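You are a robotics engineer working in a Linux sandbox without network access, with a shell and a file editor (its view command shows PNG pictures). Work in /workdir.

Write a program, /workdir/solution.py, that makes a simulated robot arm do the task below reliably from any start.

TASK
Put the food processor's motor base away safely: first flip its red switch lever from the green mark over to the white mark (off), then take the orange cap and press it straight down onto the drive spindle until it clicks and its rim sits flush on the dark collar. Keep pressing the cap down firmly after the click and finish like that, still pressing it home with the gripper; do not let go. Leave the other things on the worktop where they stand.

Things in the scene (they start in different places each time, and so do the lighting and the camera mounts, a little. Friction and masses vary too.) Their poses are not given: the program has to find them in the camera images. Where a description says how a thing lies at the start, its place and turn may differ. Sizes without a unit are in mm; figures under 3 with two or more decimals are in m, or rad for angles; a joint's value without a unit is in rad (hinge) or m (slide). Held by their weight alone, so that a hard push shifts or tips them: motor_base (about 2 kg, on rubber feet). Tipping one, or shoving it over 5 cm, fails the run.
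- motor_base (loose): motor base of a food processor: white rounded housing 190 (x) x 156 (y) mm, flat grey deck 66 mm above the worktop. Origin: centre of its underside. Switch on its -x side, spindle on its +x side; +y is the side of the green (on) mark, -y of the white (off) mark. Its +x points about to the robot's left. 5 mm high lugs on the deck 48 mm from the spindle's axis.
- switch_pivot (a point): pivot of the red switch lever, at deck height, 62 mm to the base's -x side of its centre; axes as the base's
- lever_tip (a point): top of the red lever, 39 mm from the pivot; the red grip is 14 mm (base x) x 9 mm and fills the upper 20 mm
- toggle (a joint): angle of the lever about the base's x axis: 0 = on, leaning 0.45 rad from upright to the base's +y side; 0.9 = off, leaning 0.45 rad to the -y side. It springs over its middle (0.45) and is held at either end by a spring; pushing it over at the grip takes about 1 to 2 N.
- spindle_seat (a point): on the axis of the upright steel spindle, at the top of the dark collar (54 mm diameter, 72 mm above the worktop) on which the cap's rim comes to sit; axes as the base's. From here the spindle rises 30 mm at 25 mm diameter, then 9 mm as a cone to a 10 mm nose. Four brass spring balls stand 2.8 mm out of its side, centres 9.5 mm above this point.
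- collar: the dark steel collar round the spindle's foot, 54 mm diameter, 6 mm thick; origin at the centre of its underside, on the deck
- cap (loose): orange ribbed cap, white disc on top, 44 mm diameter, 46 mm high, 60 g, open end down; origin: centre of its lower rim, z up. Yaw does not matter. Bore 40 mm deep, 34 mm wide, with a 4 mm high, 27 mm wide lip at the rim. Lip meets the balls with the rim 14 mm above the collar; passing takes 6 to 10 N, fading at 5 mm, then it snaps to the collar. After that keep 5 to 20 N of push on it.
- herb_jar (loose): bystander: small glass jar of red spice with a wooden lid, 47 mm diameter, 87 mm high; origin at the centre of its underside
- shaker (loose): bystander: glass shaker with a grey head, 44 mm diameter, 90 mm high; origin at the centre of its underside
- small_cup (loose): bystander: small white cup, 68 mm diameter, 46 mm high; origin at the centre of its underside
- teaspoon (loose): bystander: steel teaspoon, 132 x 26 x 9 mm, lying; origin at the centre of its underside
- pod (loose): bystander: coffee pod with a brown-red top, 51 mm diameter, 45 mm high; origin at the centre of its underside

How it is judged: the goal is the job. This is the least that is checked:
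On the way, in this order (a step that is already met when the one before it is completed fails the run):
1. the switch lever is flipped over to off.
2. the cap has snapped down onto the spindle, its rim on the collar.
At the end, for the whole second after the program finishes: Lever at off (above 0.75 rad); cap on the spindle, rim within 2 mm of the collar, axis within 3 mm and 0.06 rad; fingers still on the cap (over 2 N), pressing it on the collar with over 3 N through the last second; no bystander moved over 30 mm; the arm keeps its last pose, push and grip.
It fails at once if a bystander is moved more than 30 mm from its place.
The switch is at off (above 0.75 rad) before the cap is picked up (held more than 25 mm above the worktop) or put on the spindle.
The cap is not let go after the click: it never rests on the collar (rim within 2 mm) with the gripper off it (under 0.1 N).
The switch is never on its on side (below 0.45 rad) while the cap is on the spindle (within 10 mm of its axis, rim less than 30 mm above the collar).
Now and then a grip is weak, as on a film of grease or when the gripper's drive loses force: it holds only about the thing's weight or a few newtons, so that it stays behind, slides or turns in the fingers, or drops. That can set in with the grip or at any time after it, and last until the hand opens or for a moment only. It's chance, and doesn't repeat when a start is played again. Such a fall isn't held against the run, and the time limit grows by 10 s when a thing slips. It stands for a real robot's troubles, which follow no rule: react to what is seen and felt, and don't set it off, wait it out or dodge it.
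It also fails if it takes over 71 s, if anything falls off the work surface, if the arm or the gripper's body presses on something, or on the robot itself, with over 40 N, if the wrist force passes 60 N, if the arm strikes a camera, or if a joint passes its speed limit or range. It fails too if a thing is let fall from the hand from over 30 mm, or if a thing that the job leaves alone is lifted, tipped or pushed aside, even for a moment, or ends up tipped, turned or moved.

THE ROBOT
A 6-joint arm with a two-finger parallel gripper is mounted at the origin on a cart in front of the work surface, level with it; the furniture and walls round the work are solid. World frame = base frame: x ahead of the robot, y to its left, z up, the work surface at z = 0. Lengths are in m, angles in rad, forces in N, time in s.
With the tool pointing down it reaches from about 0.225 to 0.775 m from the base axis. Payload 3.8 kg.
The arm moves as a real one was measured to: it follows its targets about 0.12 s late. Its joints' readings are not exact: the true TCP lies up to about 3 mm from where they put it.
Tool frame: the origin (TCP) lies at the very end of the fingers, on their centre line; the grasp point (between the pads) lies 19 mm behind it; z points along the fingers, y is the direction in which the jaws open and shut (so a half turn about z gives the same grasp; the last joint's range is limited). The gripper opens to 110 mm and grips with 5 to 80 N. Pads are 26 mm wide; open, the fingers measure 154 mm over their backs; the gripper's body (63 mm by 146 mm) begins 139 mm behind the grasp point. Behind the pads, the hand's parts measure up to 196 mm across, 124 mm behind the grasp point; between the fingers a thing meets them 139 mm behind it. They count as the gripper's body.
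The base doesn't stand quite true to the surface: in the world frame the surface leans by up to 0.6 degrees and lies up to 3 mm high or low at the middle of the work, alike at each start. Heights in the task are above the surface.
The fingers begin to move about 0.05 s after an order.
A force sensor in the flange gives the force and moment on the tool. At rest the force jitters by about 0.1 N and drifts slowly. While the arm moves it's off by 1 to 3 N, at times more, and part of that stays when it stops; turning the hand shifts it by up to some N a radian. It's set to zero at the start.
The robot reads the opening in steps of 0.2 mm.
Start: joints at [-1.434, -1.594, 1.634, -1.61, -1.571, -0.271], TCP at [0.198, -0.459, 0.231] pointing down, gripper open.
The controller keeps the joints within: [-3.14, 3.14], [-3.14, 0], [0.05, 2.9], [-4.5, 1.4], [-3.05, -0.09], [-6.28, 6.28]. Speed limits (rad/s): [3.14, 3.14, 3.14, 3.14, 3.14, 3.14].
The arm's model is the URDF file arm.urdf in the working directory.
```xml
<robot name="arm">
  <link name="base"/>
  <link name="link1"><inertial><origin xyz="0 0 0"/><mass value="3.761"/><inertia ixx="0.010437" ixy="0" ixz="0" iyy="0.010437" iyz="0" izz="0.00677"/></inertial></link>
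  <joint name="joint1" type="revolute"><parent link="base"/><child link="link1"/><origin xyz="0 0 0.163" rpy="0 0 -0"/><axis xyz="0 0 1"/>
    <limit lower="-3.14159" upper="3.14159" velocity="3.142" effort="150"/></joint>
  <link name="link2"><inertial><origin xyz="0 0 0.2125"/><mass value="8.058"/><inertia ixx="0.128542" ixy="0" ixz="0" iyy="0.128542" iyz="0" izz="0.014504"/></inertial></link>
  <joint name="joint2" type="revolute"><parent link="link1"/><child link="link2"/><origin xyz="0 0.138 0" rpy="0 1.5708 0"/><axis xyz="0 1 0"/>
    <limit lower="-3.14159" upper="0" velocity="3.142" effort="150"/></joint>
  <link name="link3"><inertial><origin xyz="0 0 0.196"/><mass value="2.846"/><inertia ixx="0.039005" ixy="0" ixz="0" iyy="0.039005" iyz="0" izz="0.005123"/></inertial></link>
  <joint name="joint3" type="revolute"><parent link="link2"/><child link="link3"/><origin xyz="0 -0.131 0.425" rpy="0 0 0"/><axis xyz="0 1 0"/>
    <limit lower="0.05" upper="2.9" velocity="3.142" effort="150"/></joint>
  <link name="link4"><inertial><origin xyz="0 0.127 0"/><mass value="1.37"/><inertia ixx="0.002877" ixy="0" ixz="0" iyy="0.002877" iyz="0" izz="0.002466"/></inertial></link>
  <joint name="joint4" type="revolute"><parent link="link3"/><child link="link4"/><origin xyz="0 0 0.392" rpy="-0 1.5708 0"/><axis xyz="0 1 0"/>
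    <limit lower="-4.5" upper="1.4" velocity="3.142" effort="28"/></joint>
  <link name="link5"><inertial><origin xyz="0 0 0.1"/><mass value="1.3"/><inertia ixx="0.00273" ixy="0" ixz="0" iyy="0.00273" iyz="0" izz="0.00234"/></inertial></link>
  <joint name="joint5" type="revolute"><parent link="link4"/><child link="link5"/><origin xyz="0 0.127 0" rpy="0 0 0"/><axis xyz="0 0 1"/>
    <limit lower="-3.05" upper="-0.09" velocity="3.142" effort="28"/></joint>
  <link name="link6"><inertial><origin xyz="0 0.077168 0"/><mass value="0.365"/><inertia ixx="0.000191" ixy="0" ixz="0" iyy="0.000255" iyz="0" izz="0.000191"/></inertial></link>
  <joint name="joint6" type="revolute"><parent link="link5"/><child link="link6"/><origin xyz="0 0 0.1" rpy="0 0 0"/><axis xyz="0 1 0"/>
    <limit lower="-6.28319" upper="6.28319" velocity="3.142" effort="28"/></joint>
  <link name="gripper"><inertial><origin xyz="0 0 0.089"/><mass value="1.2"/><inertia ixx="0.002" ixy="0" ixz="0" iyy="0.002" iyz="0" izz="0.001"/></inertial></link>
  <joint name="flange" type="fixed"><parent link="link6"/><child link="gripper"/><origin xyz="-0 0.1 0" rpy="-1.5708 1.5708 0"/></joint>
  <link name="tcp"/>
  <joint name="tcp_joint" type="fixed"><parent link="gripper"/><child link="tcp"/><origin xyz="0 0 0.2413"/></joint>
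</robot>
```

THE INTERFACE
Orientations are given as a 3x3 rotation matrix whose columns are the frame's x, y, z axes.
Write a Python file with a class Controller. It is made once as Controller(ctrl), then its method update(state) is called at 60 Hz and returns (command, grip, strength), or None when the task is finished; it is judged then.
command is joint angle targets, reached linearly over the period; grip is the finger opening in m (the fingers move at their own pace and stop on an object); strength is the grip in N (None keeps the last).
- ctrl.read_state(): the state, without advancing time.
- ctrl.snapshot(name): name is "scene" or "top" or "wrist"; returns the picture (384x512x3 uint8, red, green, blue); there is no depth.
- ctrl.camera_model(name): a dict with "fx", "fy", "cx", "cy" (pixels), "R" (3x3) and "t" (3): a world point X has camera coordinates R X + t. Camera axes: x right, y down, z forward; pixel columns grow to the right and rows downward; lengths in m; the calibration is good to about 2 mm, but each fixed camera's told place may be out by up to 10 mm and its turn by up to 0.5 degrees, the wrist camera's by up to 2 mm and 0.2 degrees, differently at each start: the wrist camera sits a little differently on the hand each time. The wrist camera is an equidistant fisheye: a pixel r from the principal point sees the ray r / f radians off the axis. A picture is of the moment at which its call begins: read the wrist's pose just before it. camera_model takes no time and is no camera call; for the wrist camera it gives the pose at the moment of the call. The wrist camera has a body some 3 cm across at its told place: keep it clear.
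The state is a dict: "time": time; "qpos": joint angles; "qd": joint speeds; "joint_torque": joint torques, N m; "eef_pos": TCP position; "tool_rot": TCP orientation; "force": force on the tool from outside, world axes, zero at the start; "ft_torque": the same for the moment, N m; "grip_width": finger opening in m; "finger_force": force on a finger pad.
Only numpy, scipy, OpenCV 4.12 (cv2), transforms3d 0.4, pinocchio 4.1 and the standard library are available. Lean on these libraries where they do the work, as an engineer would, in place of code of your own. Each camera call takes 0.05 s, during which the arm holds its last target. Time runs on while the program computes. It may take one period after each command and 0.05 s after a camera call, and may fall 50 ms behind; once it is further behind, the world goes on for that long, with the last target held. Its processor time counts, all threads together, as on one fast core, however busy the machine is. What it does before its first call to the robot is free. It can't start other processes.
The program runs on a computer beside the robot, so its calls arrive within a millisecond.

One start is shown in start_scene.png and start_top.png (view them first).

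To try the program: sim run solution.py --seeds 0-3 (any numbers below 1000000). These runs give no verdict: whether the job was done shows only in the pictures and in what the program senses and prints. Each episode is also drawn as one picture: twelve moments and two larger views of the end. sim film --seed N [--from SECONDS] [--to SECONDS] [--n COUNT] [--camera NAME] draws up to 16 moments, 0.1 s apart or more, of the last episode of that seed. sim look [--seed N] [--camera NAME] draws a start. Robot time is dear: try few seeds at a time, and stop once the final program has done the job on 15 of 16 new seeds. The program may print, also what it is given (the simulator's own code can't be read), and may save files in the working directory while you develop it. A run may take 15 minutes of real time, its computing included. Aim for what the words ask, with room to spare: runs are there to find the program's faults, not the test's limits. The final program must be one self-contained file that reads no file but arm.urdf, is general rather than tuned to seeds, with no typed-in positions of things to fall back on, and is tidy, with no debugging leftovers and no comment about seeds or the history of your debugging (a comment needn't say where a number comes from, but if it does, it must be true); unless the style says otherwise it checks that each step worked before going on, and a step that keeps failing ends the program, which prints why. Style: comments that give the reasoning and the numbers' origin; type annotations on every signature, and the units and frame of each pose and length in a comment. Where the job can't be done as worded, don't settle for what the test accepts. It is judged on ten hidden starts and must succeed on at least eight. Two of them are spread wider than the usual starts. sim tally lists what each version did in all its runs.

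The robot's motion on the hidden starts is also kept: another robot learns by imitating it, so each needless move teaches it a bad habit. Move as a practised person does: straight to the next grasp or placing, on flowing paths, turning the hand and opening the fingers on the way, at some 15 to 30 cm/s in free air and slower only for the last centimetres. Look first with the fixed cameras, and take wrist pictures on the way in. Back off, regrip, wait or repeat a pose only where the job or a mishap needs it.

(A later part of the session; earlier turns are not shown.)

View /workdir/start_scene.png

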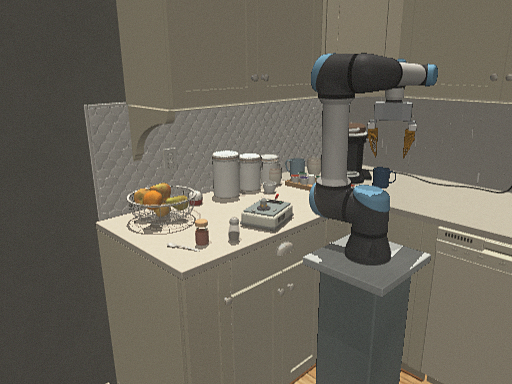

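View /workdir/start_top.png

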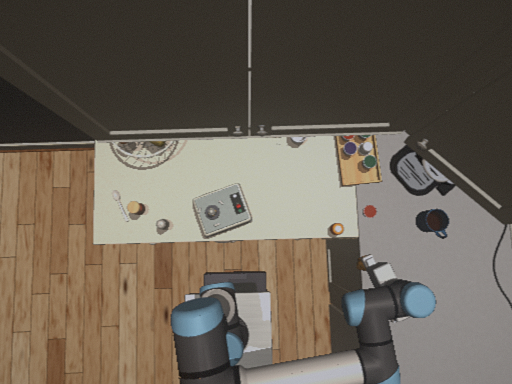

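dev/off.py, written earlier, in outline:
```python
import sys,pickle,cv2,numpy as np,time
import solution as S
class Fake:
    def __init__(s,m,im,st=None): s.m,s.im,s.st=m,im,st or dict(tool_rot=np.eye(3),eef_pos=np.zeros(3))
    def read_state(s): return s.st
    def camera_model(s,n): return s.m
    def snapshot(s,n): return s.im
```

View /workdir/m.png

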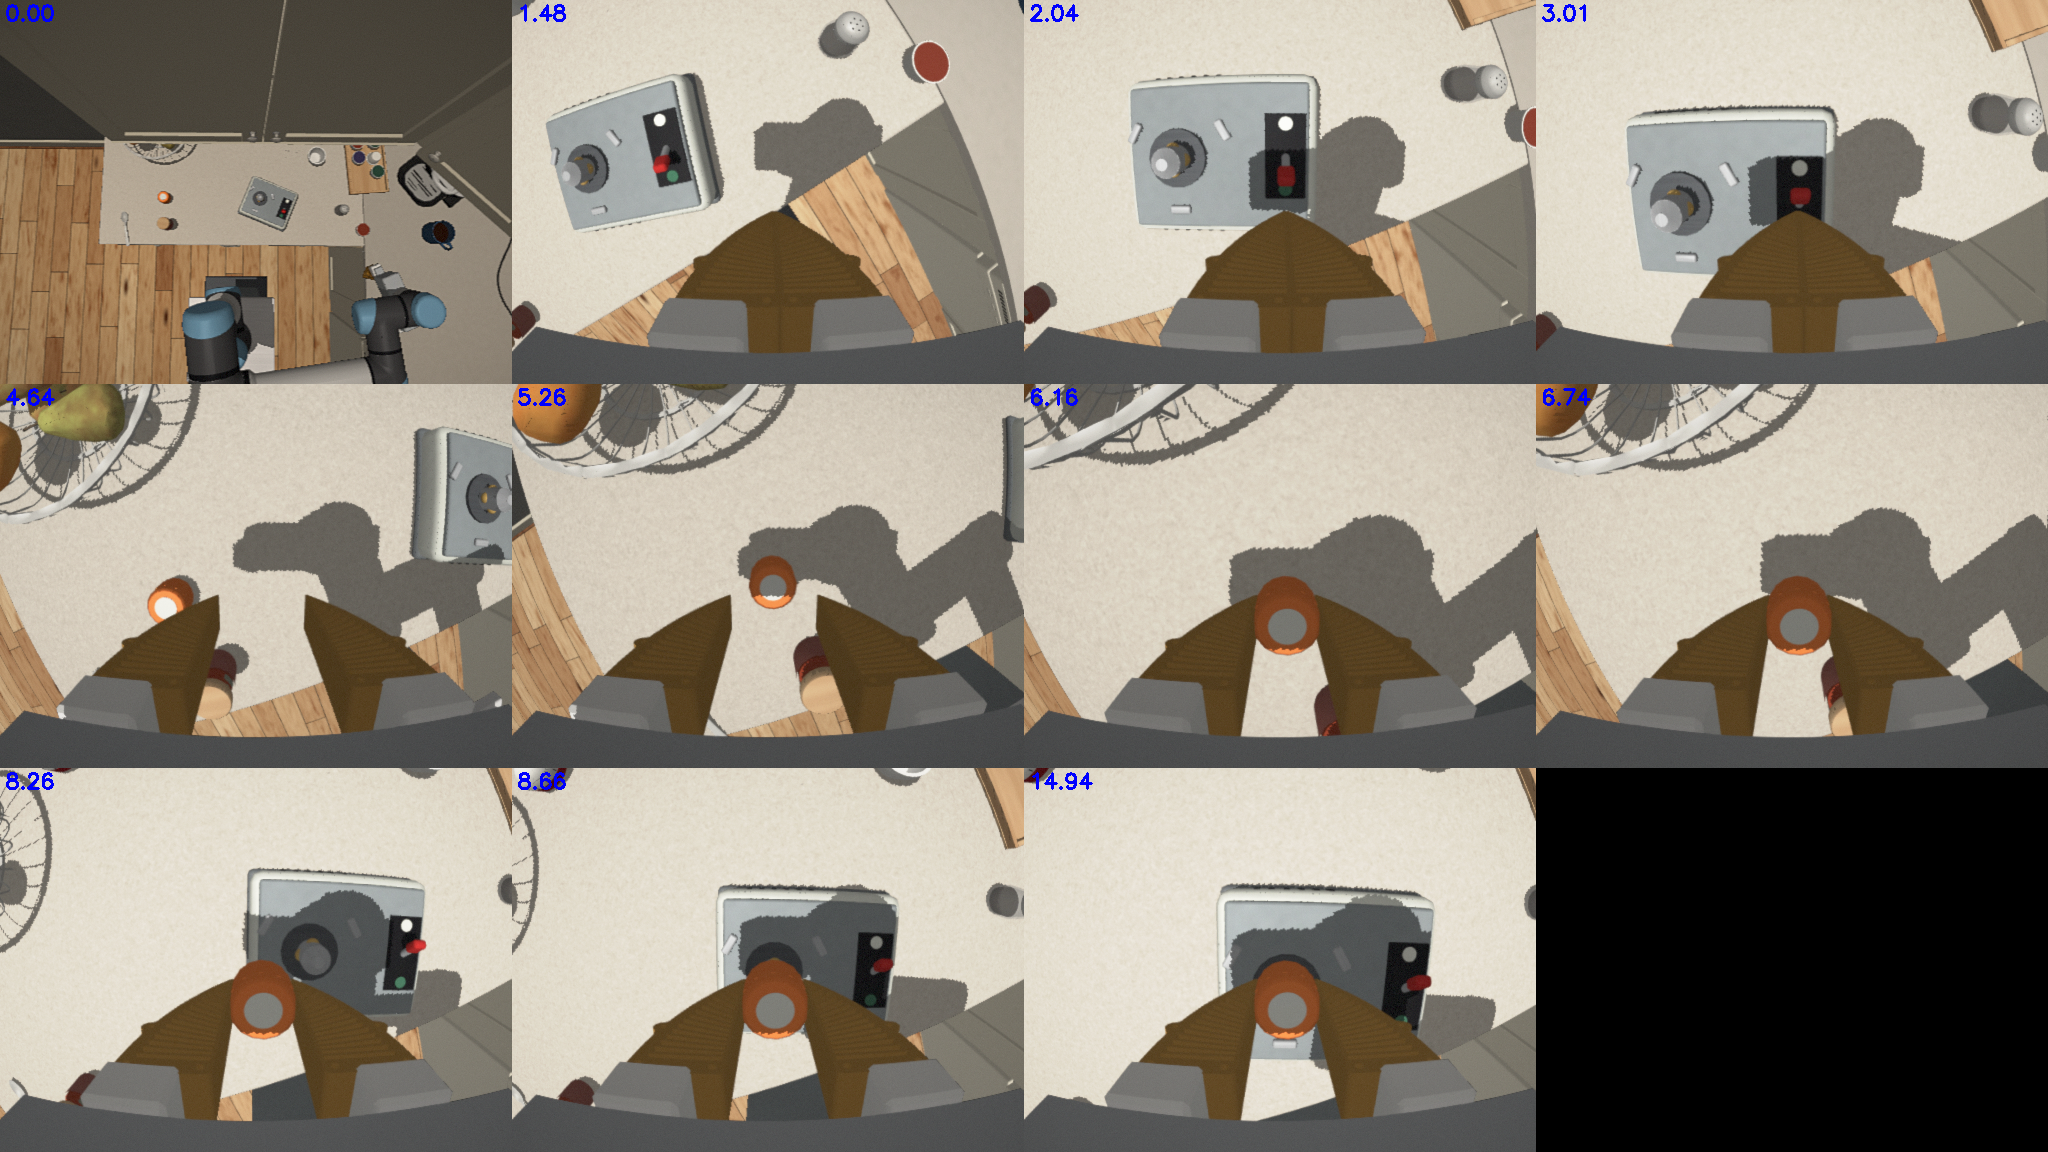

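```bash
cd /workdir; sim film --seed 0 --from 8.6 --to 8.8 --n 1 --camera top;  sim film --seed 0 --from 5.0 --to 5.1 --n 1 --camera scene; cat > dev/sil.py <<'E'
import sys;sys.path.insert(0,'dev')
from off import *
P,L=pickle.load(open('dev/log_220202.pkl','rb'));T=[]
for i in (5,6,9,10):
    st,m,im,n=P[i];v=S.View(Fake(m,im,st),n)
    top=S.refine_cap(v,v.hand.act(np.array([0,0,-.031])) if i>5 else np.array([.521,.262,.045]),.01)
    c=v.project(top).astype(int)-[50,60];o=cv2.resize(im[c[1]:c[1]+110,c[0]:c[0]+100,::-1],None,fx=7,fy=7,interpolation=cv2.INTER_CUBIC)
    for z,r,col in ((0,.0123,(255,0,0)),(0,.022,(0,255,0)),(-.046,.022,(255,255,0))):
        for p in S.circle(top+z*S.UP,r,48)[0]: cv2.circle(o,tuple(np.rint((v.project(p)-c+.5)*7-.5).astype(int)),1,col,-1)
    T.append(o)
cv2.imwrite('m.png',np.vstack([np.hstack(T[:2]),np.hstack(T[2:])]))
E
python3 dev/sil.py; ls -t pics | head -3
```

View /workdir/m.png

```text
picture: /workdir/pics/part_0_0.png
picture: /workdir/pics/part_1_0.png
cap score 0.43
wrist cap [521.5 262.8  44.6   0. ] 0.97
cap score 0.45
wrist cap [521.6 262.8  45.7  -0. ] 1.0
cap score 0.45
wrist cap [517.5 -99.9 174.    0. ] 1.0
cap score 0.45
wrist cap [ 517.9 -100.7  119.8    0. ] 1.0
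part_1_0.png
part_0_0.png
film_3_0.png
```

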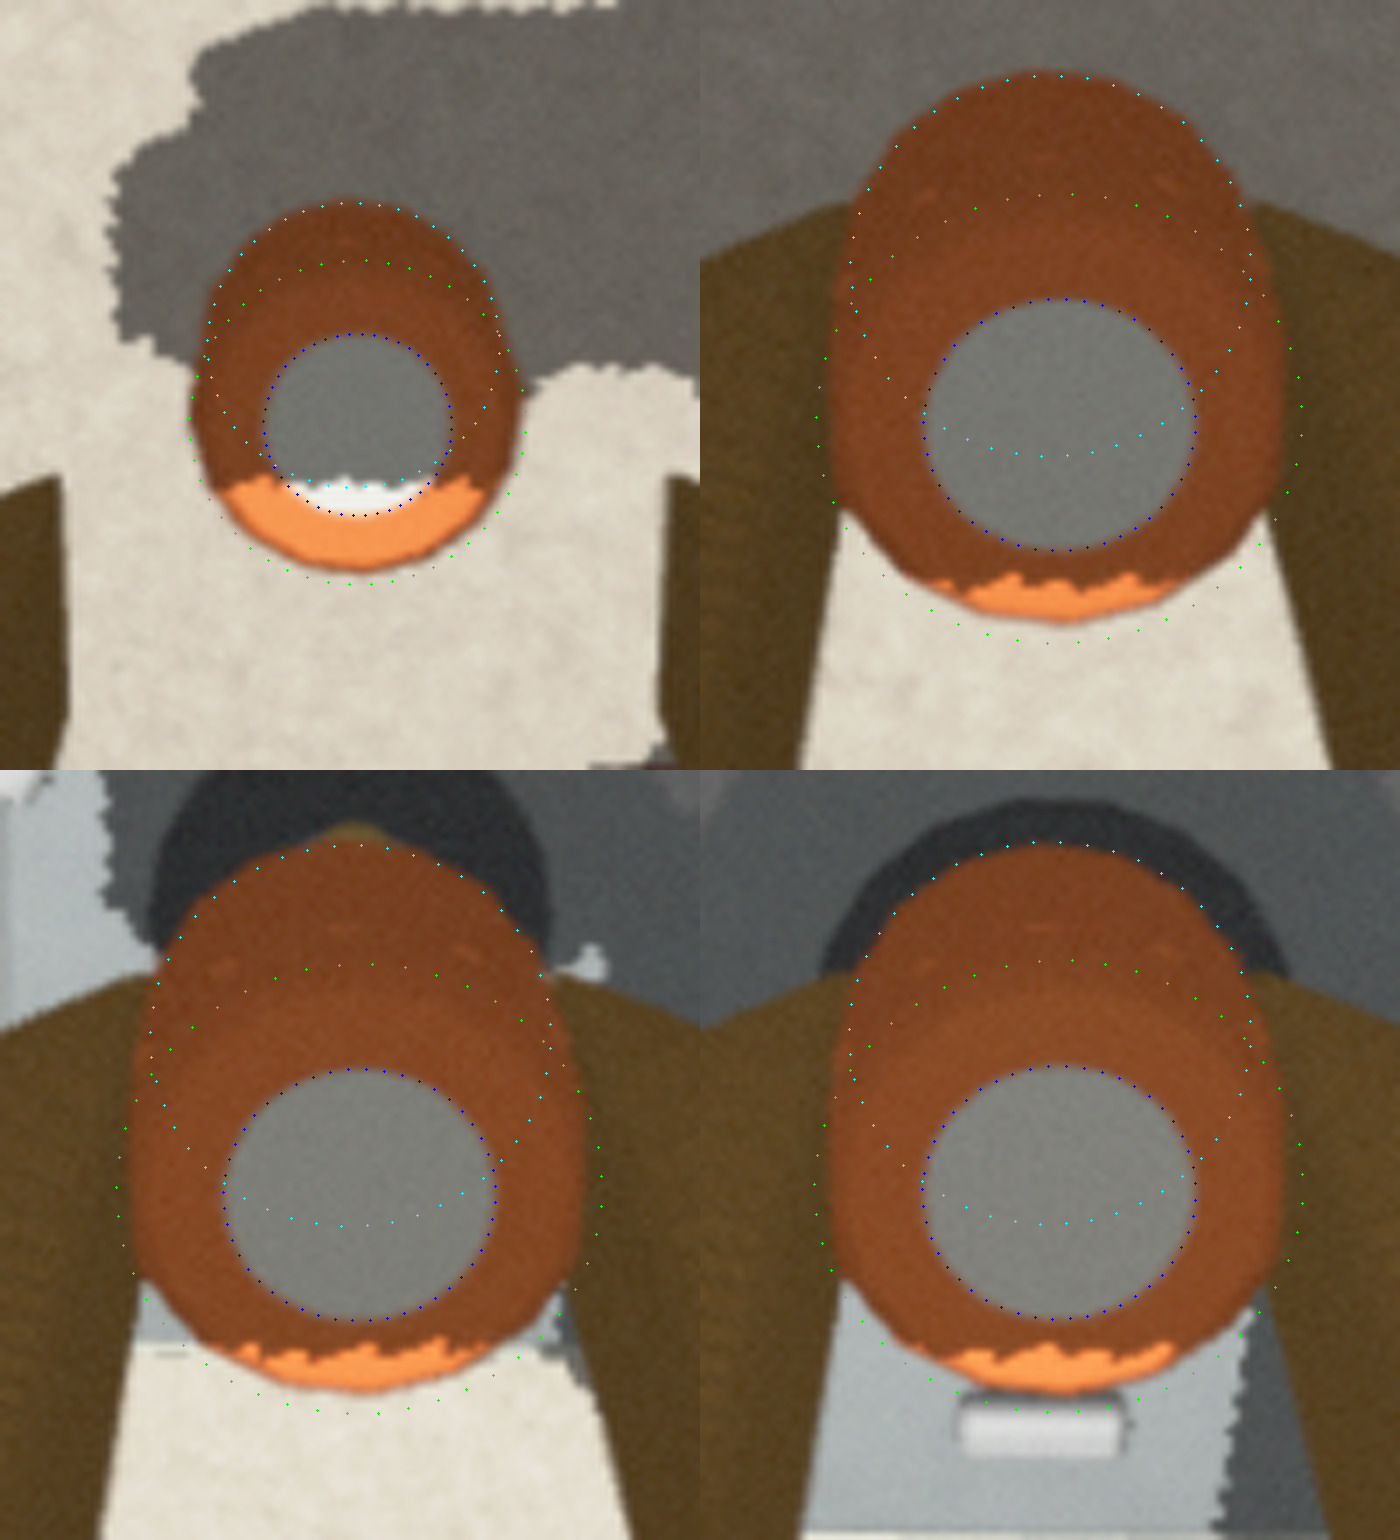

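View /workdir/pics/part_0_0.png

View /workdir/pics/film_3_0.png

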